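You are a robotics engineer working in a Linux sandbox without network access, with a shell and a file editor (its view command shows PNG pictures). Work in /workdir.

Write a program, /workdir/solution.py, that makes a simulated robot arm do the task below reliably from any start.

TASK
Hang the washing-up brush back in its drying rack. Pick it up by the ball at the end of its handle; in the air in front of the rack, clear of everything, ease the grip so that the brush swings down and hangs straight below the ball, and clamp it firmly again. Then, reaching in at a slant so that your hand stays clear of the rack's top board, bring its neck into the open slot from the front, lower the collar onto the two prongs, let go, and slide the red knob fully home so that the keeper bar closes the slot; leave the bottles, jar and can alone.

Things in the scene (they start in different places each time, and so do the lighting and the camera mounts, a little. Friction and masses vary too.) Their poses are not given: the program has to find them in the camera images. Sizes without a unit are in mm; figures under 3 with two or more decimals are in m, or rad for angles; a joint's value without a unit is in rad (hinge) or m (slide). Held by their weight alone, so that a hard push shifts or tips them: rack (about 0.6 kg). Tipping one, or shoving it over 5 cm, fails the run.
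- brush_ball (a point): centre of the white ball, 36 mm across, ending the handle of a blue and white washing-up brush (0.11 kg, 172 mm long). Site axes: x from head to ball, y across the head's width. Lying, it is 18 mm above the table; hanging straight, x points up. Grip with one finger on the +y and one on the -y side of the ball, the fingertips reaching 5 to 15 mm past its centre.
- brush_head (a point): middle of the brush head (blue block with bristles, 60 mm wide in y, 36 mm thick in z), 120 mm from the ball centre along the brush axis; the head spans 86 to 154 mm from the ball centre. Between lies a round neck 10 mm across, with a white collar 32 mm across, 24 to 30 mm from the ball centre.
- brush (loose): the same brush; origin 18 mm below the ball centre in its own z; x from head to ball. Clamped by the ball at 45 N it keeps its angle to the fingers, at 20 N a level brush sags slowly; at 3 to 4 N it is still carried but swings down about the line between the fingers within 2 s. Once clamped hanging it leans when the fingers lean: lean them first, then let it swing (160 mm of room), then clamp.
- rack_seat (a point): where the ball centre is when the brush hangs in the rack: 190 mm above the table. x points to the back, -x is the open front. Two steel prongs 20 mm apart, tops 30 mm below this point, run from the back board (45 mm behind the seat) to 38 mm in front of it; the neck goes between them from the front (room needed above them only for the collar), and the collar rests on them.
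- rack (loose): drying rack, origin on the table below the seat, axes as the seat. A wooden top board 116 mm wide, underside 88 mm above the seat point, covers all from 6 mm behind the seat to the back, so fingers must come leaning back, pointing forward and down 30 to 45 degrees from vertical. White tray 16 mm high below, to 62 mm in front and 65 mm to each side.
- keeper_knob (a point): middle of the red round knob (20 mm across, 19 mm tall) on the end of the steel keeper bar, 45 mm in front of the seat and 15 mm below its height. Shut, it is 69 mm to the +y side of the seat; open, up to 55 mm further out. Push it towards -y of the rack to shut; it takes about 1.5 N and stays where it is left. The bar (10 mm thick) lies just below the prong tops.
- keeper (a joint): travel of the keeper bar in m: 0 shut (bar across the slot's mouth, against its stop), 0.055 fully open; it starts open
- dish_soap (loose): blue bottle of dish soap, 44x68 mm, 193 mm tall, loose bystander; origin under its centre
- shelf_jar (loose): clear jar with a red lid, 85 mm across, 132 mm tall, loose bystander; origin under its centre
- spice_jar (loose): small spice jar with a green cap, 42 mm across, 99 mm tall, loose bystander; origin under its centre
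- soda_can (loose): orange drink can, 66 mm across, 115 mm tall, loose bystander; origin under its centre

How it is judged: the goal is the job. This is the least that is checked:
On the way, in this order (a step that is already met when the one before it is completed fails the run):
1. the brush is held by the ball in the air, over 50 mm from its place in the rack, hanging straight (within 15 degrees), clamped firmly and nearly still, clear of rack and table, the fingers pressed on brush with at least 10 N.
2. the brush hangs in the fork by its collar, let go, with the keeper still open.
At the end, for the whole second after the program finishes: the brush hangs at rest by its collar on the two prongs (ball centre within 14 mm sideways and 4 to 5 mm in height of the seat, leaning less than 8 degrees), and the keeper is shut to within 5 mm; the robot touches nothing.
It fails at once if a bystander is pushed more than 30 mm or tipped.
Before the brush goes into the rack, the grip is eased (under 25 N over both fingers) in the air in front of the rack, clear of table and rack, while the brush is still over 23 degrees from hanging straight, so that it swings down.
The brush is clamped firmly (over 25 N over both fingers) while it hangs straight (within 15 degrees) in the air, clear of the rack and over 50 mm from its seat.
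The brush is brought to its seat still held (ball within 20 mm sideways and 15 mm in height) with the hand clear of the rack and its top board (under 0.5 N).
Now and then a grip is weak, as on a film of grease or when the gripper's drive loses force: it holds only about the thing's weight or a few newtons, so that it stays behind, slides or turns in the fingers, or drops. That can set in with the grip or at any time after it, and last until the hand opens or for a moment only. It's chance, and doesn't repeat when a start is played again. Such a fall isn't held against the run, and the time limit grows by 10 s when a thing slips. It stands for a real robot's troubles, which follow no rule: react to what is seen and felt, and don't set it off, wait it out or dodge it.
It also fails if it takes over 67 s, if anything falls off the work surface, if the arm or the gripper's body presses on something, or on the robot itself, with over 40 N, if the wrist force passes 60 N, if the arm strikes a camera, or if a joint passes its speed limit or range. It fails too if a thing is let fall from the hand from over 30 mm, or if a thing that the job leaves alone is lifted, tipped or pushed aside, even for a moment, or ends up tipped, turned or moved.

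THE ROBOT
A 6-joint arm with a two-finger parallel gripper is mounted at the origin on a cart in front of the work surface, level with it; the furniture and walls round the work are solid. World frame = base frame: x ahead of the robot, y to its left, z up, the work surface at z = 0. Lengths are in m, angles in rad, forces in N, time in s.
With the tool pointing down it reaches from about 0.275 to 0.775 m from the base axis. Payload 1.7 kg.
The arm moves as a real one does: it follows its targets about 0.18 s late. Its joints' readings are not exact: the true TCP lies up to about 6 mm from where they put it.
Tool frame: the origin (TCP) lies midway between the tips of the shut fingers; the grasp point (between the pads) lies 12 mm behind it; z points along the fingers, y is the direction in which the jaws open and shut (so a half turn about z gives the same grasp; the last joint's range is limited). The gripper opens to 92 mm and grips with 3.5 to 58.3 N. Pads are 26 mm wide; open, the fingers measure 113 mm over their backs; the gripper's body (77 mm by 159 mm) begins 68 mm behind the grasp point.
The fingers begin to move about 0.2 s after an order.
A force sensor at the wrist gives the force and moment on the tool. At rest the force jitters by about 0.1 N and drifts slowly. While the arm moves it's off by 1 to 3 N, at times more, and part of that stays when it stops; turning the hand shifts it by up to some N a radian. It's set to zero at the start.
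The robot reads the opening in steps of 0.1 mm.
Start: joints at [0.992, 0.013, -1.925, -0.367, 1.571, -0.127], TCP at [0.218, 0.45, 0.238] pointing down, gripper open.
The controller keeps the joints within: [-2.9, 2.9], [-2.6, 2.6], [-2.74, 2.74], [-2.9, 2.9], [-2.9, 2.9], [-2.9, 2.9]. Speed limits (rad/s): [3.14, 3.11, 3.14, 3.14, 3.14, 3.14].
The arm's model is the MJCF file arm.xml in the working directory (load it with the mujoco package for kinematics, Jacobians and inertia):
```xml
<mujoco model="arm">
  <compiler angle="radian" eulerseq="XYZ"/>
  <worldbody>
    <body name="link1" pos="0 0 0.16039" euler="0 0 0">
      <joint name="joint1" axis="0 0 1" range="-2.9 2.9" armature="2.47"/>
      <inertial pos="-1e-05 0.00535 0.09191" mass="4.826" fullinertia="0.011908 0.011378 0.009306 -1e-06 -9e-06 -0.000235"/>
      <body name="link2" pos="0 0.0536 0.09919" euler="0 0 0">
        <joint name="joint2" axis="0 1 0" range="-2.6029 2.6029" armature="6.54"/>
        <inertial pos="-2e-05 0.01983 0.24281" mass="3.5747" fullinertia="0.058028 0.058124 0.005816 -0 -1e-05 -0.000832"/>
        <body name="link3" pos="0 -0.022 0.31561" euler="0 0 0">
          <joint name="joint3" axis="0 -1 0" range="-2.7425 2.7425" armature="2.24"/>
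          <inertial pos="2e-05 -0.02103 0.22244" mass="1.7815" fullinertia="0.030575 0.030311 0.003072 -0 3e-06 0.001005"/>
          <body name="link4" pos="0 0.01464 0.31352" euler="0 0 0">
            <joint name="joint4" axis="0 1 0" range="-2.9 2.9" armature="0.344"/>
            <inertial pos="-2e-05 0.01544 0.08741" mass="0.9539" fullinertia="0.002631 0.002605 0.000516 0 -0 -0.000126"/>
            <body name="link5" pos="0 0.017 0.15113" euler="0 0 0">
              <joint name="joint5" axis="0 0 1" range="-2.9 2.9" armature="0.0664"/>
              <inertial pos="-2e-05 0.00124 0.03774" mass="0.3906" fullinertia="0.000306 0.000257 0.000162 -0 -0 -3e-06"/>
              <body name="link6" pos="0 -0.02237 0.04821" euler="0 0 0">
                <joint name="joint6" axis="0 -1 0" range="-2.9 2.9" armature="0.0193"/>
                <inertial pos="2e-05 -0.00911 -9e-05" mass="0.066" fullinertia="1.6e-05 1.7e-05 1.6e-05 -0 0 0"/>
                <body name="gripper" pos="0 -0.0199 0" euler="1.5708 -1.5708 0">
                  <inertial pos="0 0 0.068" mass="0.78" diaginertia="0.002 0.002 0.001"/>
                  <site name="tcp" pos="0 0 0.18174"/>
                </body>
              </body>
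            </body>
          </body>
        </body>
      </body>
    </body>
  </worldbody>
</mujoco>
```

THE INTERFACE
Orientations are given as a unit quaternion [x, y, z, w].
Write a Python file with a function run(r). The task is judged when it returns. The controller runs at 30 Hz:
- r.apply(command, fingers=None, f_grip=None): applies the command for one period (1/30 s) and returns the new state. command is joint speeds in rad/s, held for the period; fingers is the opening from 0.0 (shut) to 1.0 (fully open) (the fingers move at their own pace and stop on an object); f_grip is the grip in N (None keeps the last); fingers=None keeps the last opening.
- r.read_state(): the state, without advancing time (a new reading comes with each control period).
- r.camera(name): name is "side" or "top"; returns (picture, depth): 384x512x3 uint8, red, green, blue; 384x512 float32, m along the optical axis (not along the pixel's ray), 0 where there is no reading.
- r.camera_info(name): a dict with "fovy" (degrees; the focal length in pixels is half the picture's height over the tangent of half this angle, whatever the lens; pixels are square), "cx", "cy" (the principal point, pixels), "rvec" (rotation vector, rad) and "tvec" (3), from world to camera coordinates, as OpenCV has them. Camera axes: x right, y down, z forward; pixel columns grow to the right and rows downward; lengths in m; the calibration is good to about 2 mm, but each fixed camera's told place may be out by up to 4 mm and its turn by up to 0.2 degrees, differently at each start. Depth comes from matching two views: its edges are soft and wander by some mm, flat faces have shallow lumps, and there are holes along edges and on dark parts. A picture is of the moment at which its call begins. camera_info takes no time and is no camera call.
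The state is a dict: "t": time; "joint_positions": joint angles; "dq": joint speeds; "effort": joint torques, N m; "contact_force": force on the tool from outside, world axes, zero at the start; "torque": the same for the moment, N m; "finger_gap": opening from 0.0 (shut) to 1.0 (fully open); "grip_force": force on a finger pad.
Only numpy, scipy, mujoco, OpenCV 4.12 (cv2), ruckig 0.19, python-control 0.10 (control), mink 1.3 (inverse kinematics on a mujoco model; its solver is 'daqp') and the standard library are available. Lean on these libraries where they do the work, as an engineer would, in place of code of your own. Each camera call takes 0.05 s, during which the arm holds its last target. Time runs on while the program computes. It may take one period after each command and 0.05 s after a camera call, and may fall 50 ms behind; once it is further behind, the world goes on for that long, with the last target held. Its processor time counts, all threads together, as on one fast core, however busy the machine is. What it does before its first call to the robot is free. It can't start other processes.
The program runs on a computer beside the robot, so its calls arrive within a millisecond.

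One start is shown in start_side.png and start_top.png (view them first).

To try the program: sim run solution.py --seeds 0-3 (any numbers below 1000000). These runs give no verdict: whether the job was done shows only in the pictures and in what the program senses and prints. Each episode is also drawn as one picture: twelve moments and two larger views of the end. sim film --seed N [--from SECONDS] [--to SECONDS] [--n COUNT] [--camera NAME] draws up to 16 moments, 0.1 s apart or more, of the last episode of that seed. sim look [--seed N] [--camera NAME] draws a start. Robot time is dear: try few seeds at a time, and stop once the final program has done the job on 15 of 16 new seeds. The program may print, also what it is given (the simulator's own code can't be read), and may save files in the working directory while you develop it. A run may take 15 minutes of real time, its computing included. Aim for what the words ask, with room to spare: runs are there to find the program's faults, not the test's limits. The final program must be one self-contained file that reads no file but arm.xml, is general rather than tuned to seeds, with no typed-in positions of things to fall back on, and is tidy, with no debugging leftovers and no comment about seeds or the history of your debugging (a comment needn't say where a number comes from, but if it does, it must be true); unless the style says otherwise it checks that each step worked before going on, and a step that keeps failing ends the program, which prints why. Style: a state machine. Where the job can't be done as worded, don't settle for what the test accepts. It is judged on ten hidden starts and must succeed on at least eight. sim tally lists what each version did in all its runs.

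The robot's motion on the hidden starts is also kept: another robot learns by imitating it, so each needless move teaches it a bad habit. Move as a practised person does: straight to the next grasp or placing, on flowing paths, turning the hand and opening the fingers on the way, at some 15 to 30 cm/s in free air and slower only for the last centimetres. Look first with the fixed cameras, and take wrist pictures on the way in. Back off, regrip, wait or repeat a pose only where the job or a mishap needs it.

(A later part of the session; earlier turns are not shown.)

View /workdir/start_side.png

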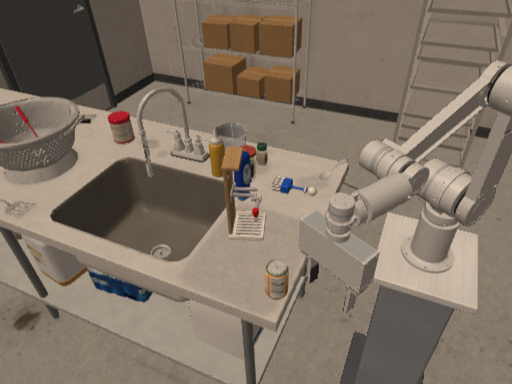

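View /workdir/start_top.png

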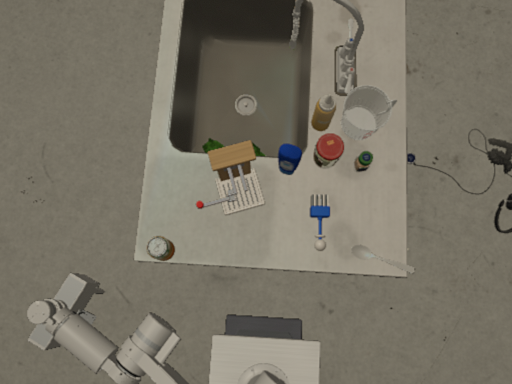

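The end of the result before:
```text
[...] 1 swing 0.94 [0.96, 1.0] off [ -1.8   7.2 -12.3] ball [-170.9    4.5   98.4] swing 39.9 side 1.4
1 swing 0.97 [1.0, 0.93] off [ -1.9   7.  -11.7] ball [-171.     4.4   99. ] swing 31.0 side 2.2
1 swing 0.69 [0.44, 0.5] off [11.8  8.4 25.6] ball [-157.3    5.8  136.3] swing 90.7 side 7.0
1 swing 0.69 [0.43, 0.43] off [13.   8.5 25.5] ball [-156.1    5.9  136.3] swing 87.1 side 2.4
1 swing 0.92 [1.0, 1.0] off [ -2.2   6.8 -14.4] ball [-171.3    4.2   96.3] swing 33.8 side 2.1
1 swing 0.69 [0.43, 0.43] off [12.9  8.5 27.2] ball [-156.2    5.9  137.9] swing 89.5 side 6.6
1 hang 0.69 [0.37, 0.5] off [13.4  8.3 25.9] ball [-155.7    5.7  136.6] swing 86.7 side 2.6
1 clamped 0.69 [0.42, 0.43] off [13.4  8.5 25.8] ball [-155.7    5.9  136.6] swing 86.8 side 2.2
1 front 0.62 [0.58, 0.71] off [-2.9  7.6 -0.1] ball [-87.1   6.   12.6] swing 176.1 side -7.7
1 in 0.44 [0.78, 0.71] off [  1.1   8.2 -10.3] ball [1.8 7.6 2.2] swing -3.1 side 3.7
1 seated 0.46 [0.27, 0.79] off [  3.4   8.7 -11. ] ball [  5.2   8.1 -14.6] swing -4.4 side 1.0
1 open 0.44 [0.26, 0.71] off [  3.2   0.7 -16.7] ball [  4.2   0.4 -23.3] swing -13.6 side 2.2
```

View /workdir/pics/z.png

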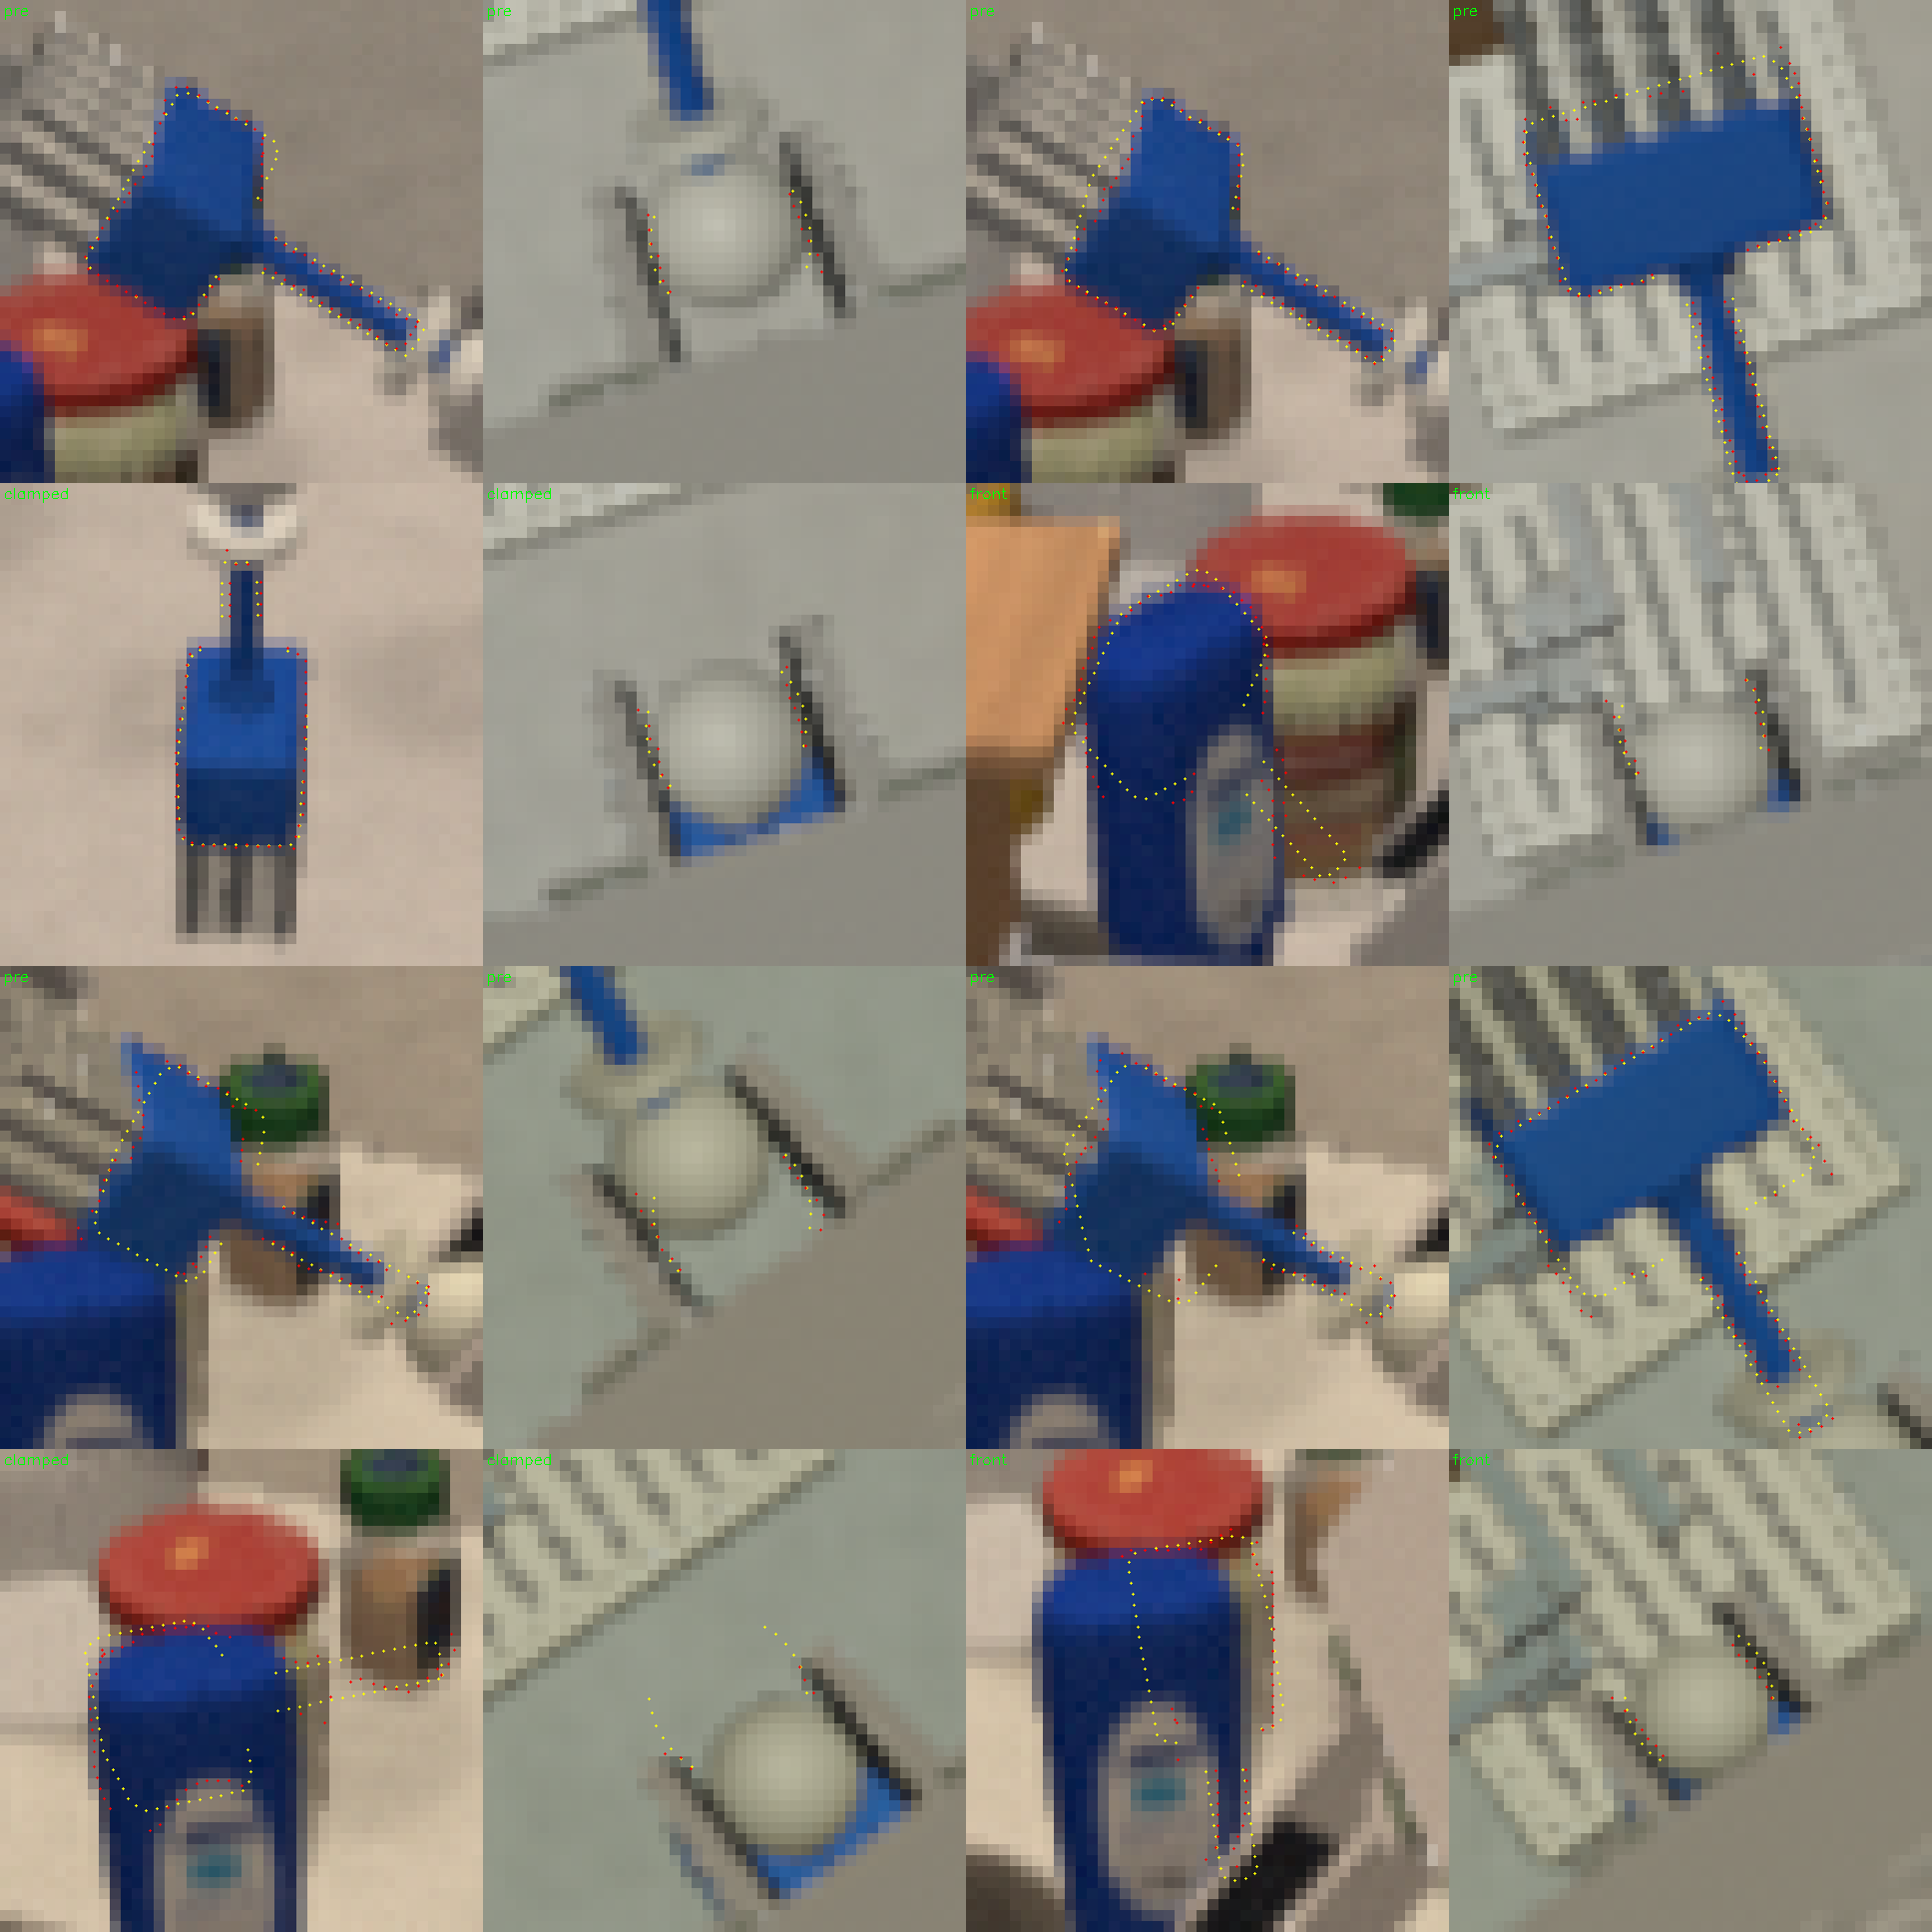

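```bash
cd /workdir; python - <<'E'
s=open('part1.py').read()
s=s.replace('''NECK = rod''','''BRISTLES = grid((0.119, BRUSH_LENGTH), (-0.027, 0.027), (-0.015, 0.015))
NECK = rod''')
s=s.replace('''BARE_SPOTS = np.vstack([grid((0.04, 0.05, 0.06), (-0.02, 0.02), (0,)), [(0.148, 0, 0)]])''',
'''BARE_SPOTS = np.vstack([grid((0.04, 0.055), (-0.018, 0.018), (-0.018, 0.018)), [(0.16, 0, 0)]])''')
s=s.replace('''    if brush.local(camera.origin)[0] < COLLAR[-1, 0]:
        on_neck &= collar.outside(neck) > 1
        on_collar = neck.outside(collar) < -0.3
''','''    if brush.local(camera.origin)[0] < BLOCK_MIDDLE:
        on_neck &= collar.outside(neck) > 1
        on_collar = neck.outside(collar) < -0.3
    else:
        on_block &= Outline(camera, brush.world(BRISTLES)).outside(block) > 0
''')
s=s.replace('''def best_brush(camera, blue, positions, rotations):
    """Of the candidate poses, the one that best explains the blue pixels, and its score."""
    def mean_blue(spots):
        points = positions[:, None] + spots @ rotations.transpose(0, 2, 1)
        return sample(blue, camera.project(points)).mean(1)

    score = mean_blue(BLUE_SPOTS) - mean_blue(BARE_SPOTS)
    k = np.argmax(score)
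    return Pose(positions[k], rotations[k]), score[k]
''','''def best_brush(camera, blue, anchors, rotations, anchor_x=0.0):
    """The brush pose that best explains the blue pixels, and its score (1 at best).

    Tries every rotation with the point anchor_x of the brush's axis at every anchor.
    """
    R = np.repeat(rotations, len(anchors), 0)
    p = np.tile(anchors, (len(rotations), 1)) - anchor_x * R[:, :, 0]

    def mean_blue(spots):
        return sample(blue, camera.project(p[:, None] + spots @ R.transpose(0, 2, 1))).mean(1)

    score = mean_blue(BLUE_SPOTS) - mean_blue(BARE_SPOTS)
    near_best = np.flatnonzero(score > score.max() - 0.03)
    heads = p[near_best] + BLOCK_MIDDLE * R[near_best, :, 0]
    both = np.hstack([p[near_best], heads])
    k = near_best[np.argmin(np.linalg.norm(both - both.mean(0), axis=1))]
    return Pose(p[k], R[k]), score[k]
''')
s=s.replace("from scipy.spatial import cKDTree\n","")
open('part1.py','w').write(s)
E
cat > part2.py <<'E'


def blue_contrast(picture):
    """Bright wherever the brush is blue, in light or in shade."""
    red, _, blue = channels(picture)
    return 0.25 * blue - red


class Eyes:
    """Positions are in the top camera's frame; the side camera is aligned to it at the rack."""

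    FIXED = 1e-6
    ON_TABLE = (0.01, 0.01, FIXED, FIXED, FIXED, 0.1)
    CELL, MAP_CELLS = 0.005, 400

    def __init__(self, robot):
        self.robot = robot
        self.top, self.side = (Camera(robot.camera_info(name)) for name in ("top", "side"))
        self.rack = None
        self.knob_y = None
        self.side_shift = np.zeros(2)
        self.backdrop = None
        self.heights = None

    def survey(self, arm_points):
        """Find the rack, map what stands about, and return the lying brush (or None)."""
        picture, depth = self.robot.camera("top")
        side_picture, _ = self.robot.camera("side")
        if not self._find_rack(picture, depth):
            return None
        self._align_side(side_picture)
        self._map_heights(depth, arm_points)
        brush = self._lying_brush(picture, depth, side_picture)
        if brush is not None:
            other_blue = (blueness(side_picture) > 0.3).astype(np.uint8)
            for solid in (BLOCK, NECK):
                hull = cv2.convexHull(np.round(self.side.project(brush.world(solid))).astype(np.int32))
                cv2.fillConvexPoly(other_blue, hull, 0)
            other_blue = cv2.morphologyEx(other_blue, cv2.MORPH_OPEN, np.ones((3, 3)))
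            self.backdrop = cv2.dilate(other_blue, np.ones((3, 3))) > 0
        return brush

    def _find_rack(self, picture, depth):
        red, green, blue = channels(picture)
        wood = (red - blue > 0.2 * red) & (green > 0.65 * red) & (green < red)
        if not wood.any():
            return False
        height = SEAT_HEIGHT + BOARD_TOP[0, 2]
        wood &= red > 0.7 * cv2.dilate(red * wood, np.ones((15, 15)))
        for blob in blobs(wood, 400):
            cloud = self.top.cloud(depth, blob)
            if len(cloud) < 100 or abs(np.median(cloud[:, 2]) - height) > 0.035:
                continue
            points = self.top.at_height(pixels_of(blob), height)
            short = np.linalg.eigh(np.cov(points[:, :2].T))[1][:, 0]
            for back in (short, -short):
                R = turn("z", np.arctan2(back[1], back[0]))
                self.rack = Pose(points.mean(0) - R @ BOARD_TOP.mean(0), R)
                if self._refit_rack(picture) and self.knob_y is not None:
                    return True
        return False

    def _refit_rack(self, picture):
        red, green, blue = channels(picture)
        rack, (support,) = fit_pose(self.rack, self.ON_TABLE, [(self.top, red - blue, board_edges)])
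        if support > 0.5:
            self.rack = rack
        redness = np.clip((red - np.maximum(green, blue)) / (red + 20) - 0.25, 0, 0.2)
        points = self.rack.local(self.top.at_height(pixels_of(redness > 0), SEAT_HEIGHT + KNOB_Z + 0.004))
        on_track = ((abs(points[:, 0] - KNOB_X) < 0.02)
                    & (abs(points[:, 1] - KNOB_SHUT - KNOB_TRAVEL / 2) < KNOB_TRAVEL))
        self.knob_y = None
        if on_track.sum() >= 15:
            self.knob_y = np.average(points[on_track, 1], weights=redness[redness > 0][on_track])
        return support > 0.5

    def update_rack(self):
        """Measure the rack and its knob afresh; False if the rack is not seen."""
        return self._refit_rack(self.robot.camera("top")[0])

    def _align_side(self, picture):
        red, _, blue = channels(picture)
        seen, _ = fit_pose(self.rack, (0.01, 0.01) + (self.FIXED,) * 4,
                           [(self.side, red - 0.5 * blue, board_edges)], self.side.R.T)
        middle = BOARD_TOP.mean(0)
        shift = self.side.project(seen.world(middle)) - self.side.project(self.rack.world(middle))
        self.side.centre += shift
        self.side_shift += shift

    def for_arm(self, point):
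        """The best guess of where a point is for the arm: both cameras' calibrations, averaged."""
        J = np.vstack([camera.jacobian(point[None])[0, :, :2] for camera in (self.top, self.side)])
        shift = np.linalg.lstsq(J, np.r_[0, 0, self.side_shift], rcond=None)[0]
        return point + np.r_[shift, 0]

    def _cells(self, points):
        cells = np.round(points[:, :2] / self.CELL).astype(int) + self.MAP_CELLS // 2
        return tuple(np.clip(cells, 0, self.MAP_CELLS - 1).T)

    def _map_heights(self, depth, arm_points):
        cloud = self.top.cloud(depth, depth > 0)
        cloud = cloud[cloud[:, 2] > 0.06]
        cloud = cloud[cKDTree(arm_points).query(cloud, distance_upper_bound=0.13)[0] > 0.13]
        rack_parts = np.vstack([
            grid(np.arange(-0.055, 0.05, 0.004), np.arange(-0.02, 0.04, 0.004), (-0.025,)),
            grid((KNOB_X,), np.arange(0, self.knob_y + KNOB_RADIUS, 0.004), (-0.005,)),
            grid(np.arange(0.006, 0.06, 0.004), np.arange(-0.058, 0.06, 0.004), (0.1,))])
        cloud = np.vstack([cloud, self.rack.world(rack_parts)])
        heights = np.zeros((self.MAP_CELLS, self.MAP_CELLS), np.float32)
        np.maximum.at(heights, self._cells(cloud), cloud[:, 2])
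        self.heights = cv2.dilate(heights, cv2.getStructuringElement(cv2.MORPH_ELLIPSE, (5, 5)))

    def blocked(self, points):
        """How many of the points lie in or under the rack or a bystander."""
        return np.count_nonzero(points[:, 2] < self.heights[self._cells(points)])

    def lying_brush(self):
        picture, depth = self.robot.camera("top")
        self._refit_rack(picture)
        return self._lying_brush(picture, depth, self.robot.camera("side")[0])

    def _lying_brush(self, picture, depth, side_picture):
        blue = blueness(picture)
        yaws = np.radians(np.arange(0, 360, 4))
        best, best_score = None, 0.6
        for core in blobs(cv2.erode((blue > 0.5).astype(np.uint8), np.ones((7, 7))), 2):
            cloud = self.top.cloud(depth, core)
            low = cloud[cloud[:, 2] < 0.085]
            if len(low) < 2:
                continue
            z = max(BALL_RADIUS, np.median(low[:, 2]) - 0.025)
            head = self.top.at_height(self.top.project(low).mean(0), z)
            anchors = head + grid((-0.005, 0, 0.005), (-0.005, 0, 0.005), (0,))
            brush, score = best_brush(self.top, blue, anchors, turn("z", yaws[:, None]), BLOCK_MIDDLE)
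            if score > best_score:
                best, best_score = brush, score
        if best is None:
            return None
        views = [(self.top, blue_contrast(picture), blue_edges),
                 (self.side, blue_contrast(side_picture), blue_edges)]
        flat = Pose(self.top.at_height(self.top.project(best.p), BALL_RADIUS), best.R)
        brush, support = fit_pose(flat, self.ON_TABLE, views)
        if min(support) > 0.85:
            return brush
        # Dropped, it may rest on the edge of its head or be propped up on something.
        fits = [(brush, support)]
        for roll in (0, np.pi / 2):
            guess = Pose(best.p, best.R @ turn("x", roll))
            fits.append(fit_pose(guess, (0.015, 0.015, 0.01, 0.2, 0.15, 0.1), views, best.R))
        brush, support = max(fits, key=lambda fit: sum(fit[1]))
        if support[0] < 0.6:
            return None
        return Pose(np.r_[brush.p[:2], max(brush.p[2], BALL_RADIUS)], brush.R)

    def _search_side(self, ball, swings, shifts):
        picture, _ = self.robot.camera("side")
        blue = blueness(picture)
        blue[self.backdrop] *= 0.25
        rotations = self.rack.R @ turn("y", np.pi / 2 - swings[:, None])
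        return picture, *best_brush(self.side, blue, ball + shifts @ self.rack.R.T, rotations)

    def held_brush(self, ball, precise=False):
        """The brush held near `ball` in front of the rack, or None.

        The side camera gives its swing and height; if precise, the top camera
        adds the ball's place across the slot.
        """
        shifts = np.arange(-2, 3) * 0.006
        picture, guess, score = self._search_side(
            ball, np.radians(np.arange(-180, 180, 6)), grid(shifts, (0,), shifts))
        if score < 0.45:
            return None
        views = [(self.side, blue_contrast(picture), blue_edges)]
        if precise:
            red, green, _ = channels(self.robot.camera("top")[0])
            views.append((self.top, red + green, pinched_ball_edges))
        across = (0.008, 0.04) if precise else (self.FIXED, self.FIXED)
        spread = (0.008, across[0], 0.008, across[1], 0.1, 0.1)
        brush, support = fit_pose(guess, spread, views, self.rack.R)
        if precise:
            brush, support = fit_pose(brush, spread, views, self.rack.R)
            return brush if min(support) > 0.6 else None
        return brush if support[0] > 0.7 else guess

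    def hanging_brush(self):
        """How far behind the seat the brush hangs on the prongs, or None if it does not."""
        _, brush, score = self._search_side(
            self.rack.p, np.zeros(1), grid(np.arange(-0.04, 0.03, 0.002), (0,), (0,)))
        return self.rack.local(brush.p)[0] if score > 0.3 else None

    def swing_of(self, brush):
        """Angle from hanging straight, positive with the head towards the rack."""
        axis = self.rack.R.T @ brush.R[:, 0]
        return np.arctan2(axis[0], -axis[2])


# ------------------------------------------------------------------ motion

# A hand pose is (x, y, z, yaw, lean): the TCP, the heading across the line between
# the fingers, and how far the fingers point forward along that heading from straight down.
FULL_OPENING = 0.092
FINGER_THICKNESS = 0.0105
PAD_HALF_WIDTH = 0.013
HAND_POINTS = np.vstack([
    grid((-0.013, 0.013), (-0.044, -0.033, 0.033, 0.044), (0, -0.03, -0.06)),
    grid(np.linspace(-0.039, 0.039, 5), np.linspace(-0.08, 0.08, 9), (-0.08, -0.15))])

Leg = namedtuple("Leg", "hand speed blend", defaults=(0.0,))


def tool_axes(yaw, lean):
    return turn("ZY", (yaw, -lean)) @ np.diag([1.0, -1.0, -1.0])


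def hand_pose(point, yaw, lean, past=0.0):
    """The hand with its fingertips `past` beyond the point."""
    return np.r_[point + past * tool_axes(yaw, lean)[:, 2], yaw, lean]


def shifted(hand, shift):
    return hand + np.r_[shift, 0, 0]


class Path:
    """Straight legs with rounded corners, and the speed allowed along them."""

    METRIC = np.array([1, 1, 1, 0.2, 0.2])
    ACCELERATION = 0.6

    def __init__(self, start, legs):
        def span(a, b):
            return np.linalg.norm((b - a) * self.METRIC) + 1e-9

        points, speeds = [start], [legs[0].speed]
        for leg, following in zip(legs, legs[1:] + legs[-1:]):
            last, corner = points[-1], leg.hand
            enter = corner + (last - corner) * min(1, leg.blend / span(last, corner))
            leave = corner + (following.hand - corner) * min(0.8, leg.blend / span(corner, following.hand))
            for u in np.linspace(0, 1, 41)[1:]:
                points.append(last + u * (enter - last))
                speeds.append(leg.speed)
            for u in np.linspace(0, 1, 41)[1:]:
                points.append((1 - u) ** 2 * enter + 2 * u * (1 - u) * corner + u ** 2 * leave)
                speeds.append(leg.speed + u * (following.speed - leg.speed))
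        points, speeds = np.array(points), np.array(speeds)
        steps = np.diff(points, axis=0) * self.METRIC
        moves = np.linalg.norm(steps, axis=1) > 1e-9
        self.points, speeds, steps = points[np.r_[True, moves]], speeds[np.r_[True, moves]], steps[moves]
        lengths = np.linalg.norm(steps, axis=1)
        self.s = np.r_[0, np.cumsum(lengths)]
        bends = np.linalg.norm(np.diff(steps / lengths[:, None], axis=0), axis=1)
        radii = (lengths[1:] + lengths[:-1]) / 2 / (bends + 1e-9)
        speeds[1:-1] = np.minimum(speeds[1:-1], np.sqrt(self.ACCELERATION * radii) + 0.01)
        for i in reversed(range(len(lengths))):
            speeds[i] = min(speeds[i], np.sqrt(speeds[i + 1] ** 2 + 2 * self.ACCELERATION * lengths[i]))
        self.speeds = speeds

    def at(self, s):
        return np.array([np.interp(s, self.s, column) for column in self.points.T])

    def speed(self, s, ahead):
        return np.interp((s, s + ahead / 2, s + ahead), self.s, self.speeds).min()


class Arm:
    LAG = 0.2
    JOINT_SPEED = 2.4

    def __init__(self):
        self.model = mujoco.MjModel.from_xml_path("arm.xml")
        self.config = mink.Configuration(self.model)
        self.task = mink.FrameTask("tcp", "site", position_cost=1.0, orientation_cost=0.3)
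        self.limits = [mink.ConfigurationLimit(self.model, min_distance_from_limits=0.03)]
        self.torques = deque(maxlen=15)
        self.robot = self.state = self.q = self.hand = None
        self.fingers, self.force = 1.0, 20.0

    def connect(self, robot):
        self.robot = robot
        self.state = robot.read_state()
        self.q = np.array(self.state["joint_positions"])
        self.torques.append(self.state["torque"])
        tcp = self._tcp(self.q)
        self.hand = np.r_[tcp.p, tcp.yaw, 0.0]

    def _tcp(self, q):
        self.config.update(q)
        tcp = self.config.get_transform_frame_to_world("tcp", "site")
        return Pose(tcp.translation().copy(), tcp.rotation().as_matrix())

    def _solve(self, hand, rounds):
        self.config.update(self.q)
        self.task.set_target(mink.SE3.from_rotation_and_translation(
            mink.SO3.from_matrix(tool_axes(*hand[3:])), hand[:3]))
        for _ in range(rounds):
            step = mink.solve_ik(self.config, [self.task], 1.0, "daqp", damping=1e-7, limits=self.limits)
            self.config.integrate_inplace(step / max(1, abs(step).max() / 0.4), 1.0)
        return self.config.q

    def can_reach(self, hand):
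        """Whether the pose is reached with the joints off their limits and the wrist off the base."""
        q = self._solve(hand, 8)
        wrist = self.config.data.body("link4").xpos
        return (np.linalg.norm(self.task.compute_error(self.config)) < 0.002
                and np.all(abs(q) < self.model.jnt_range[:, 1] - 0.09)
                and (wrist[2] > 0.2 or (wrist[2] > 0.07 and np.hypot(*wrist[:2]) > 0.16)))

    def skeleton(self):
        """Points along the links, from the base to the TCP."""
        tcp = self._tcp(self.q)
        joints = np.vstack([self.config.data.xpos, tcp.p])
        return np.linspace(joints[:-1], joints[1:], 10).reshape(-1, 3)

    @property
    def position(self):
        """Where the TCP is now; self.hand is where it is told to be."""
        return self._tcp(self.state["joint_positions"]).p

    @property
    def gap(self):
        return self.state["finger_gap"] * FULL_OPENING

    def torque(self, samples=1):
        return np.mean(list(self.torques)[-samples:], 0)

    def grip(self, force):
        self.fingers, self.force = 0.0, force

    def open(self, gap):
        self.fingers = gap / FULL_OPENING

    def step(self):
        speeds = (self._solve(self.hand, 2) - self.q) / DT
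        speeds /= max(1, abs(speeds).max() / self.JOINT_SPEED)
        self.q = self.q + speeds * DT
        self.state = self.robot.apply(speeds, fingers=self.fingers, f_grip=self.force)
        self.torques.append(self.state["torque"])

    def wait(self, seconds, until=lambda: False):
        for _ in range(round(seconds / DT)):
            self.step()
            if until():
                return True
        return False

    def follow(self, legs, until=lambda: False):
        """Run through the legs without stopping; True if `until` cut the move short."""
        path = Path(self.hand, legs)
        timing, now, then = ruckig.Ruckig(1, DT), ruckig.InputParameter(1), ruckig.OutputParameter(1)
        now.target_position = [path.s[-1]]
        now.max_acceleration, now.max_jerk = [0.9], [6.0]
        cut_short, result = False, ruckig.Result.Working
        while result == ruckig.Result.Working:
            now.max_velocity = [path.speed(now.current_position[0], 0.12 * now.current_velocity[0])]
            result = timing.update(now, then)
            then.pass_to_input(now)
            self.hand = path.at(then.new_position[0])
            self.step()
            if not cut_short and until():
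                cut_short = True
                if then.new_velocity[0] < 0.08:
                    break
                now.control_interface = ruckig.ControlInterface.Velocity
                now.max_acceleration, now.max_jerk = [2.0], [20.0]
        return cut_short

    def yield_to_contact(self):
        """Take the target, which runs ahead of the arm, back to where the hand is."""
        self.hand = np.r_[self.position, self.hand[3:]]


# ----------------------------------------------------------- state machine

FAST, STEADY, SLOW, CREEP = 0.28, 0.15, 0.06, 0.01
CLAMP_FORCE, BRAKE_FORCE, SWING_FORCE = 50.0, 11.0, 3.5
GRASP_DEPTH = 0.010
APPROACH_GAP, RELEASE_GAP = 0.066, 0.054
RACK_LEAN = np.radians(38)
COLLAR_CLEARANCE = 0.008
TOUCH_TORQUE = 0.09
TIME_LIMIT = 67.0


class GiveUp(Exception):
    pass


class Job:
    """Each state is a method that returns the next state, or None when the job is done.

    survey > pick > carry > swing > clamp > insert > release > shut > verify
    After a mishap: put_down, search, back_out, retake.
    """

    MAX_VISITS = 4

    def __init__(self, robot):
        self.arm = Arm()
        self.arm.connect(robot)
        self.eyes = Eyes(robot)
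        self.lookout = self.arm.hand.copy()
        self.brush = None           # as last seen lying
        self.first_grasp = None
        self.grasp = None
        self.head_direction = None  # level, from the ball to the head as picked up
        self.rest_torque = None
        self.ball_offset = None     # from the TCP as ordered to the ball as seen
        self.hang_lean = RACK_LEAN

    def run(self):
        state, visits = self.survey, Counter()
        try:
            while state is not None:
                visits[state] += 1
                if visits[state] > self.MAX_VISITS:
                    raise GiveUp(f"step '{state.__name__}' keeps failing")
                self.say(state.__name__)
                state = state()
            self.say("done: the brush hangs in the rack and the keeper is shut")
        except GiveUp as reason:
            self.say(f"giving up: {reason}")

    def say(self, text):
        print(f"{self.arm.state['t']:5.1f} s  {text}")

    def mishap(self, text, state):
        self.say(text)
        return state

    # -- helpers

    def lost(self):
        return self.arm.gap < BALL_RADIUS * 1.4

    def firm(self):
        return not self.lost() and self.arm.state["grip_force"] > 0.7 * CLAMP_FORCE

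    def close_firmly(self):
        self.arm.grip(CLAMP_FORCE)
        self.arm.wait(0.8, lambda: self.firm() or self.lost())
        self.arm.wait(0.07)
        return self.firm()

    def open_fingers(self, gap):
        self.arm.open(gap)
        if not self.arm.wait(1.5, lambda: self.arm.gap > 0.048):
            raise GiveUp("the fingers do not open")

    def at_rack(self, x, y, z):
        """The hand pose that puts the ball, as last measured in the hand, at a place in the rack's frame."""
        rack = self.eyes.rack
        return np.r_[rack.world((x, y, z)) - self.ball_offset, rack.yaw, self.hang_lean]

    def swing_pose(self):
        """In front of the rack, with room for the brush to swing past the board and the prongs."""
        rack = self.eyes.rack
        for x, z in ((-0.178, 0.11), (-0.170, 0.14), (-0.155, 0.175), (-0.135, 0.21)):
            hand = hand_pose(self.eyes.for_arm(rack.world((x, 0, z))), rack.yaw, RACK_LEAN, GRASP_DEPTH)
            if self.arm.can_reach(hand):
                return hand
        raise GiveUp("no place in front of the rack is within reach")

    def ball_in_hand(self):
        hand = self.arm.hand
        return hand[:3] - GRASP_DEPTH * tool_axes(*hand[3:])[:, 2]

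    def plan_grasp(self):
        """Fingers either side of the ball, upright unless something is in the way."""
        ball = self.eyes.for_arm(self.brush.p)
        bearing = np.arctan2(ball[1], ball[0])
        yaw = bearing + wrap(2 * (self.brush.yaw - bearing)) / 2
        for lean in np.radians((0, 20, 35, -20, -35)):
            room = ball[2] - 0.006 - PAD_HALF_WIDTH * abs(np.sin(lean))
            hand = hand_pose(ball, yaw, lean, min(GRASP_DEPTH, room / np.cos(lean)))
            axes = tool_axes(yaw, lean)
            swept = np.vstack([Pose(hand[:3] - back * axes[:, 2], axes).world(HAND_POINTS)
                               for back in (0, 0.04, 0.08)])
            if not self.eyes.blocked(swept) and self.arm.can_reach(hand):
                return hand
        raise GiveUp("the brush lies where the hand cannot get at its ball")

    def plan_pull_back(self):
        """The shift that draws the head clear of its neighbours before it rises past them."""
        head = self.brush.world(grid(np.linspace(0.09, BRUSH_LENGTH + 0.02, 7), np.linspace(-0.035, 0.035, 7), (0,)))
        hand = Pose(self.grasp[:3], tool_axes(*self.grasp[3:])).world(HAND_POINTS)
        shifts = [-back * self.head_direction for back in (0.02, 0.035, 0.05, 0.08, 0.11, 0.0)]
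        return min(shifts, key=lambda shift: self.eyes.blocked(np.vstack([head, hand]) + shift + 0.03 * UP))

    # -- the job

    def survey(self):
        self.brush = self.eyes.survey(self.arm.skeleton())
        if self.brush is None:
            return self.mishap("the rack or the brush is not seen", self.survey)
        return self.pick

    def pick(self):
        arm = self.arm
        self.grasp = self.plan_grasp()
        self.head_direction = turn("z", self.brush.yaw)[:, 0]
        if self.first_grasp is None:
            self.first_grasp = self.grasp
        axis = tool_axes(*self.grasp[3:])[:, 2]
        above = shifted(self.grasp, -axis * min(0.18, max(0.07, arm.hand[2] - self.grasp[2])))
        forces = deque([arm.state["contact_force"]], maxlen=8)

        def hit():
            forces.append(arm.state["contact_force"])
            return np.linalg.norm(forces[-1] - forces[0]) > 7

        arm.open(APPROACH_GAP)
        if arm.follow([Leg(above, FAST, 0.11), Leg(shifted(self.grasp, -0.025 * axis), FAST),
                       Leg(self.grasp, SLOW)], hit) or arm.wait(arm.LAG, hit):
            arm.yield_to_contact()
            if np.linalg.norm(arm.hand[:3] - self.grasp[:3]) > 0.007:
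                return self.mishap("the fingers hit something on the way in", self.search)
        self.rest_torque = arm.torque(4)
        if self.close_firmly() and arm.gap < 2 * BALL_RADIUS + 0.004:
            return self.carry
        if self.lost() or self.firm():
            return self.mishap("the ball is not between the fingers", self.search)
        self.open_fingers(APPROACH_GAP)
        self.say("the grip is weak: closing afresh")
        return self.carry if self.close_firmly() else self.search

    def carry(self):
        arm, start = self.arm, self.arm.hand
        pull_back = self.plan_pull_back()
        clear = shifted(start, pull_back + 0.045 * UP)
        raised = shifted(start, 1.2 * pull_back + 0.2 * UP)
        leaning = np.r_[raised[:4], 0.7 * RACK_LEAN]
        goal = self.swing_pose()
        legs = [Leg(clear, STEADY, 0.025), Leg(leaning if arm.can_reach(leaning) else raised, FAST, 0.09),
                Leg(goal, FAST)]
        weighed = []

        def slipping():
            """The grip gives way, or the head's moment is missing once the ball is off the table."""
            if not weighed and arm.position[2] > start[2] + 0.035:
                weighed.append((arm.torque(3) - self.rest_torque) @ np.cross(UP, self.head_direction))
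            return not self.firm() or (weighed and weighed[0] < 0.035)

        if arm.follow(legs, slipping) or arm.wait(arm.LAG, slipping):
            return self.mishap("the brush slips in the fingers", self.put_down)
        brush = self.eyes.held_brush(self.ball_in_hand())
        if brush is None or abs(self.eyes.swing_of(brush)) < np.radians(35):
            return self.mishap("the brush has turned in the fingers on the way", self.put_down)
        return self.swing

    def swing(self):
        """Let it swing down against the pads' friction, then ease further so that it settles."""
        arm, began, swings = self.arm, self.arm.state["t"], deque(maxlen=3)
        arm.grip(BRAKE_FORCE)
        arm.wait(0.9, self.lost)
        eased = arm.state["t"]
        while not self.lost() and arm.state["t"] < began + 5:
            since = arm.state["t"] - eased
            arm.grip(np.interp(since, (0, 0.6), (BRAKE_FORCE, SWING_FORCE)))
            arm.wait(2 * DT)
            brush = self.eyes.held_brush(self.ball_in_hand())
            swings.append(np.degrees(self.eyes.swing_of(brush)) if brush else np.nan)
            if len(swings) == 3 and np.ptp(swings) < 2.5 and abs(swings[-1]) < 3 + 2 * since:
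                break
        return self.clamp

    def clamp(self):
        arm = self.arm
        if not self.close_firmly():
            return self.mishap("the clamp does not hold", self.put_down)
        arm.wait(0.1)
        brush = self.eyes.held_brush(self.ball_in_hand(), precise=True)
        if brush is None:
            return self.mishap("the hanging brush is not seen clearly", self.clamp)
        swing = self.eyes.swing_of(brush)
        if abs(swing) > np.radians(11):
            return self.mishap("the brush does not hang straight", self.swing)
        if brush.R[2, 0] > -np.cos(np.radians(13)):
            return self.mishap("the brush hangs askew in the fingers", self.put_down)
        # What is left of the swing is taken out by leaning the hand; the neck, at the
        # prongs' height, is what has to be centred in the slot.
        self.hang_lean = np.clip(RACK_LEAN - swing, np.radians(35), np.radians(43))
        across = self.eyes.rack.R[:, 1]
        ball = brush.p + across * (across @ brush.R[:, 0]) * 0.04
        upright = Rotation.from_rotvec(across * (RACK_LEAN - self.hang_lean))
        self.ball_offset = upright.apply(ball - arm.hand[:3])
        return self.insert

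    def insert(self):
        arm, rack, z = self.arm, self.eyes.rack, COLLAR_CLEARANCE
        legs = [Leg(self.at_rack(-0.115, 0, z), FAST, 0.05), Leg(self.at_rack(-0.055, 0, z), STEADY),
                Leg(self.at_rack(0, 0, z), SLOW, 0.005), Leg(self.at_rack(0, 0, 0.002), SLOW / 2),
                Leg(self.at_rack(0, 0, -0.008), CREEP)]
        free_torque = arm.torque(3)

        def ball():
            return rack.local(arm.position + self.ball_offset)

        def touched():
            nonlocal free_torque
            if ball()[0] < -0.075:
                free_torque = arm.torque(4)
            return self.lost() or np.linalg.norm(arm.torque() - free_torque) > TOUCH_TORQUE

        if rack.local(arm.hand[:3] + self.ball_offset)[0] > -0.075:
            legs = legs[2:]
        touching = arm.follow(legs, touched) or arm.wait(arm.LAG, touched)
        arm.yield_to_contact()
        carried = (arm.torque() - free_torque) @ rack.R[:, 1] < 0
        if self.lost():
            return self.mishap("the brush has dropped", self.search)
        if touching and carried and abs(ball()[0]) < 0.008:
            return self.release
        return self.mishap("the collar did not come to rest on the prongs", self.back_out)

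    def release(self):
        self.open_fingers(RELEASE_GAP)
        if self.eyes.hanging_brush() is None:
            return self.mishap("the brush is not on the prongs", self.search)
        return self.shut

    def shut(self):
        """Round the knob, and push it home with the back of the shut fingers."""
        arm, eyes = self.arm, self.eyes
        if not eyes.update_rack() or eyes.knob_y is None:
            return self.mishap("the knob is not seen", self.shut)
        reach = KNOB_RADIUS + FINGER_THICKNESS
        outside, home = eyes.knob_y + reach + 0.016, KNOB_SHUT + reach
        x, z, over = KNOB_X - 0.003, KNOB_Z + 0.005, 0.03
        here = eyes.rack.local(arm.hand[:3] + self.ball_offset)
        legs = [Leg(self.at_rack(x - 0.01, here[1], over), STEADY, 0.02),
                Leg(self.at_rack(x - 0.01, outside + 0.004, over), FAST, 0.025),
                Leg(self.at_rack(x, outside, z), STEADY, 0.012),
                Leg(self.at_rack(x, home + 0.005, z), SLOW), Leg(self.at_rack(x, home - 0.004, z), CREEP)]
        pushes = deque(maxlen=12)

        def at_stop():
            fingers = eyes.rack.local(arm.position + self.ball_offset)
            if fingers[0] < -0.03:
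                arm.grip(CLAMP_FORCE / 2)
            pushes.append(arm.torque() @ np.cross(tool_axes(*arm.hand[3:])[:, 2], eyes.rack.R[:, 1]))
            return (fingers[2] < z + 0.005 and fingers[0] < -0.03 and fingers[1] < home + 0.003
                    and pushes[-1] > np.median(pushes) + TOUCH_TORQUE)

        if arm.follow(legs, at_stop) or arm.wait(arm.LAG, at_stop):
            arm.yield_to_contact()
        arm.follow([Leg(self.at_rack(x, home + 0.012, z), STEADY, 0.008),
                    Leg(self.at_rack(x - 0.04, home + 0.016, over + 0.01), STEADY)])
        arm.wait(arm.LAG)
        return self.verify

    def verify(self):
        eyes = self.eyes
        if not eyes.update_rack() or eyes.knob_y is None:
            return self.mishap("the knob is not seen", self.verify)
        if eyes.knob_y > KNOB_SHUT + 0.003:
            return self.mishap("the keeper is not home", self.shut)
        behind = eyes.hanging_brush()
        if behind is None or abs(behind) > 0.014:
            raise GiveUp("the keeper is shut, but the brush is not seen at its seat")
        return None

    # -- recovery

    def leave_rack(self):
        """The legs that take the hand straight out of the slot, if it is in there."""
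        if self.ball_offset is None:
            return []
        x, y, z = self.eyes.rack.local(self.arm.hand[:3] + self.ball_offset)
        if x < -0.11 or abs(y) > 0.03 or z < -0.02:
            return []
        return [Leg(self.at_rack(x - 0.005, y, z + 0.005), SLOW, 0.004),
                Leg(self.at_rack(-0.125, y, z + 0.005), STEADY, 0.04)]

    def back_out(self):
        self.arm.follow(self.leave_rack() + [Leg(self.swing_pose(), FAST)], self.lost)
        self.arm.wait(2 * self.arm.LAG)
        self.eyes.update_rack()
        return self.search if self.lost() else self.clamp

    def put_down(self):
        """Lay the brush on the table, so that the hand can open and take a fresh grip."""
        arm = self.arm
        if self.lost():
            return self.search
        if arm.hand[2] < self.grasp[2] + 0.11:
            down = np.r_[arm.hand[:2], self.grasp[2] + 0.002, arm.hand[3], self.grasp[4]]
            arm.follow([Leg(shifted(down, 0.015 * UP), STEADY), Leg(down, SLOW)], self.lost)
        else:
            self.lay_down()
        arm.wait(arm.LAG)
        return self.search

    def lay_down(self):
        """Let the brush hang, stand it on its bristles where it first lay, and tip it over."""
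        arm = self.arm
        forward = turn("z", self.first_grasp[3])[:, 0]
        down = shifted(self.first_grasp, 0.002 * UP - 0.025 * forward)
        radius = BRUSH_LENGTH - 0.006
        foot = shifted(down, radius * forward - 0.02 * forward)
        if arm.follow([Leg(shifted(down, (radius + 0.04) * UP), FAST)], self.lost):
            return
        arm.grip(SWING_FORCE + 2)
        if arm.wait(1.2, self.lost):
            return
        arc = [shifted(foot, radius * (np.cos(a) * UP - np.sin(a) * forward))
               for a in np.radians((20, 40, 60, 75, 90))]
        arm.follow([Leg(shifted(foot, (radius + 0.015) * UP), STEADY, 0.01)]
                   + [Leg(hand, STEADY, 0.02) for hand in arc[:-1]] + [Leg(arc[-1], SLOW)], self.lost)

    def search(self):
        """Open the hand, take it out of the cameras' way as far as needed, and find the brush."""
        arm, eyes = self.arm, self.eyes
        self.open_fingers(APPROACH_GAP)
        legs = self.leave_rack()
        if legs:
            arm.follow(legs + [Leg(self.swing_pose(), FAST)])
            arm.wait(arm.LAG)
            if eyes.hanging_brush() is not None:
                return self.retake
        elif arm.hand[2] < 0.1:
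            arm.follow([Leg(shifted(arm.hand, -0.07 * tool_axes(*arm.hand[3:])[:, 2]), STEADY)])
        for share in (0.0, 0.5, 1.0):
            if share:
                up = np.r_[arm.hand[:2], max(arm.hand[2], self.lookout[2]), arm.hand[3:]]
                arm.follow([Leg(up, FAST, 0.08), Leg(up + share * (self.lookout - up), FAST)])
            self.brush = self.resting_brush()
            if self.brush is not None:
                return self.pick
        raise GiveUp("the brush is nowhere to be seen")

    def resting_brush(self):
        """The lying brush, once two looks agree."""
        before = None
        for _ in range(6):
            self.arm.wait(self.arm.LAG)
            brush = self.eyes.lying_brush()
            if brush is None and before is None:
                return None
            if brush and before and np.linalg.norm(brush.p - before.p) < 0.003:
                return brush
            before = brush
        return None

    def retake(self):
        """The brush has dropped onto the prongs: take it by the ball again to seat it properly."""
        x = self.eyes.hanging_brush()
        if x is None:
            return self.search
        self.arm.open(RELEASE_GAP)
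        self.arm.follow([Leg(self.at_rack(x - 0.04, 0, 0.03), FAST, 0.03), Leg(self.at_rack(x, 0, 0), SLOW)])
        self.arm.wait(self.arm.LAG)
        if not self.close_firmly():
            return self.search
        self.arm.follow([Leg(self.at_rack(x, 0, COLLAR_CLEARANCE), SLOW)])
        self.arm.wait(2 * self.arm.LAG)
        return self.insert


def run(r):
    Job(r).run()
E
cat part1.py part2.py > solution.py
sed -i 's/^from collections import deque, namedtuple/from collections import Counter, deque, namedtuple/; s/^from scipy.spatial.transform import Rotation/from scipy.spatial import cKDTree\n&/; /^TIME_LIMIT/d' solution.py
rm part1.py part2.py; sed -i 's/part1/solution/' ov.py
cat > devtail.py <<'E'

# ---- dev wrapper
import pickle, time
np.set_printoptions(precision=1,suppress=True,linewidth=200)
class Spy:
    def __init__(s,r): s.r=r; s.log=[]; s.pics=[]; s.job=None; s.marks=[]; s.weak=None
    def camera_info(s,n): return s.r.camera_info(n)
    def read_state(s): return s.r.read_state()
    def camera(s,n):
        p=s.r.camera(n); s.pics.append((s.job.arm.state['t'],n,p[0],p[1].astype(np.float16) if n=='top' else None)); return p
    def apply(s,v,fingers=None,f_grip=None):
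        if s.weak: fingers,f_grip=s.weak(s,fingers,f_grip)
        st=s.r.apply(v,fingers=fingers,f_grip=f_grip); s.log.append(dict(st,v=v,hand=s.job.arm.hand.copy(),q=s.job.arm.q.copy())); return st
WEAK=None
def run(r):
    s=Spy(r); s.weak=WEAK
    fp=globals()['fit_pose']; sup=[None]
    def fit(*a,**k):
        o=fp(*a,**k); sup[0]=np.round(o[1],2).tolist(); return o
    globals()['fit_pose']=fit
    j=s.job=Job(s); e=j.eyes
    say=j.say
    def say2(t): s.marks.append((j.arm.state['t'],t)); say(t)
    j.say=say2
    hb=e.held_brush; sw=[]
    def held(ball,precise=False):
        b=hb(ball,precise)
        if b is not None:
            sw.append('%.1f:%.0f'%(j.arm.state['t'],np.degrees(e.swing_of(b))))
            if precise or len(sw)==1:
                print('      held',' '.join(sw),'off',e.rack.R.T@(b.p-ball)*1e3,'side %.1f'%np.degrees(np.arcsin(e.rack.R[:,1]@b.R[:,0])),sup[0],'gap %.1f'%(j.arm.gap*1e3))
        else: sw.append('None')
        return b
    e.held_brush=held
    ur=e.update_rack
    def upd():
        p=e.rack; o=ur(); print('      rack moved',p.local(e.rack.p)*1e3,'%.1f deg'%np.degrees(e.rack.yaw-p.yaw),'knob',e.knob_y and round(e.knob_y*1e3,1)); return o
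    e.update_rack=upd
    h2=e.hanging_brush
    def hang():
        o=h2(); print('      hanging',o and round(o*1e3,1), 'ball by arm',e.rack.local(j.arm.position+j.ball_offset)*1e3); return o
    e.hanging_brush=hang
    lb=e._lying_brush
    def ly(*a):
        o=lb(*a); print('      lying',o and (o.p*1e3,np.degrees(Rotation.from_matrix(o.R).as_euler('ZYX'))),sup[0],'rack',e.rack.p*1e3,'%.1f'%np.degrees(e.rack.yaw),'shift',e.side_shift); return o
    e._lying_brush=ly
    try: j.run()
    finally:
        name='data/run_%d_%d.pkl'%(time.time(),round(r.camera_info('top')['tvec'][0]*1e6))
        print(name)
        pickle.dump(dict(log=s.log,pics=s.pics[:55],marks=s.marks,info={c:r.camera_info(c) for c in('top','side')},rack=tuple(e.rack),off=j.ball_offset),open(name,'wb'))
E
cat > dev.sh <<'E'
#!/bin/bash
cat solution.py devtail.py $2 > dev.py; sim run dev.py --seeds $1
E
chmod +x dev.sh
cat > t4.py <<'E'
from common import D
from solution import *
import time
np.set_printoptions(precision=3,suppress=True,linewidth=200)
class Fake:
    def __init__(s,d): s.d=d; s.st=dict(d['state'])
    def camera_info(s,n): return s.d[n+'_info']
    def camera(s,n): return s.d[n][0]
    def read_state(s): return s.st
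ims=[]
for d in D:
    j=Job(Fake(d)); t=time.process_time(); j.survey(); t1=time.process_time()
    j.grasp=j.plan_grasp(); j.head_direction=turn('z',j.brush.yaw)[:,0]
    print('%.3f %.3f'%(t1-t,time.process_time()-t1),j.brush.p,j.grasp,j.plan_pull_back(),j.swing_pose(),round(j.eyes.knob_y,4))
    ims.append(cv2.resize(cv2.applyColorMap((j.eyes.heights[360:220:-1,300:130:-1]*800).clip(0,255).astype(np.uint8),cv2.COLORMAP_TURBO),None,fx=2.5,fy=2.5))
from ov import sheet; sheet(ims,4)
E
python t4.py
```

View /workdir/pics/z.png

```text
0.538 0.017 [ 0.461 -0.076  0.018] [ 0.461 -0.077  0.008  0.049  0.   ] [-0.035 -0.002 -0.   ] [0.462 0.111 0.292 0.595 0.663] 0.1106
0.477 0.010 [ 0.493 -0.156  0.018] [ 0.493 -0.154  0.008 -0.23   0.   ] [-0.019  0.005  0.   ] [0.436 0.078 0.292 0.34  0.663] 0.1156
0.269 0.015 [ 0.465 -0.126  0.018] [ 0.465 -0.126  0.008  0.229  0.   ] [-0.019 -0.005 -0.   ] [0.435 0.042 0.292 0.492 0.663] 0.1072
0.240 0.003 [ 0.506 -0.107  0.018] [ 0.504 -0.105  0.008  0.036  0.   ] [-0.035 -0.001 -0.   ] [0.45  0.079 0.292 0.312 0.663] 0.1182
0.271 0.002 [ 0.456 -0.081  0.018] [ 0.458 -0.081  0.008  0.371  0.   ] [-0.019 -0.007 -0.   ] [0.463 0.103 0.292 0.332 0.663] 0.1147
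0.208 0.002 [ 0.461 -0.13   0.018] [ 0.461 -0.13   0.008 -0.46   0.   ] [-0.018  0.009  0.   ] [0.462 0.123 0.292 0.395 0.663] 0.1059
0.239 0.014 [ 0.499 -0.18   0.018] [ 0.5   -0.178  0.008  0.295  0.   ] [-0.033 -0.01  -0.   ] [0.451 0.136 0.292 0.38  0.663] 0.1099
0.211 0.014 [ 0.48  -0.099  0.018] [ 0.481 -0.099  0.008  0.178  0.   ] [-0.049 -0.009 -0.   ] [0.451 0.067 0.292 0.426 0.663] 0.1211
```

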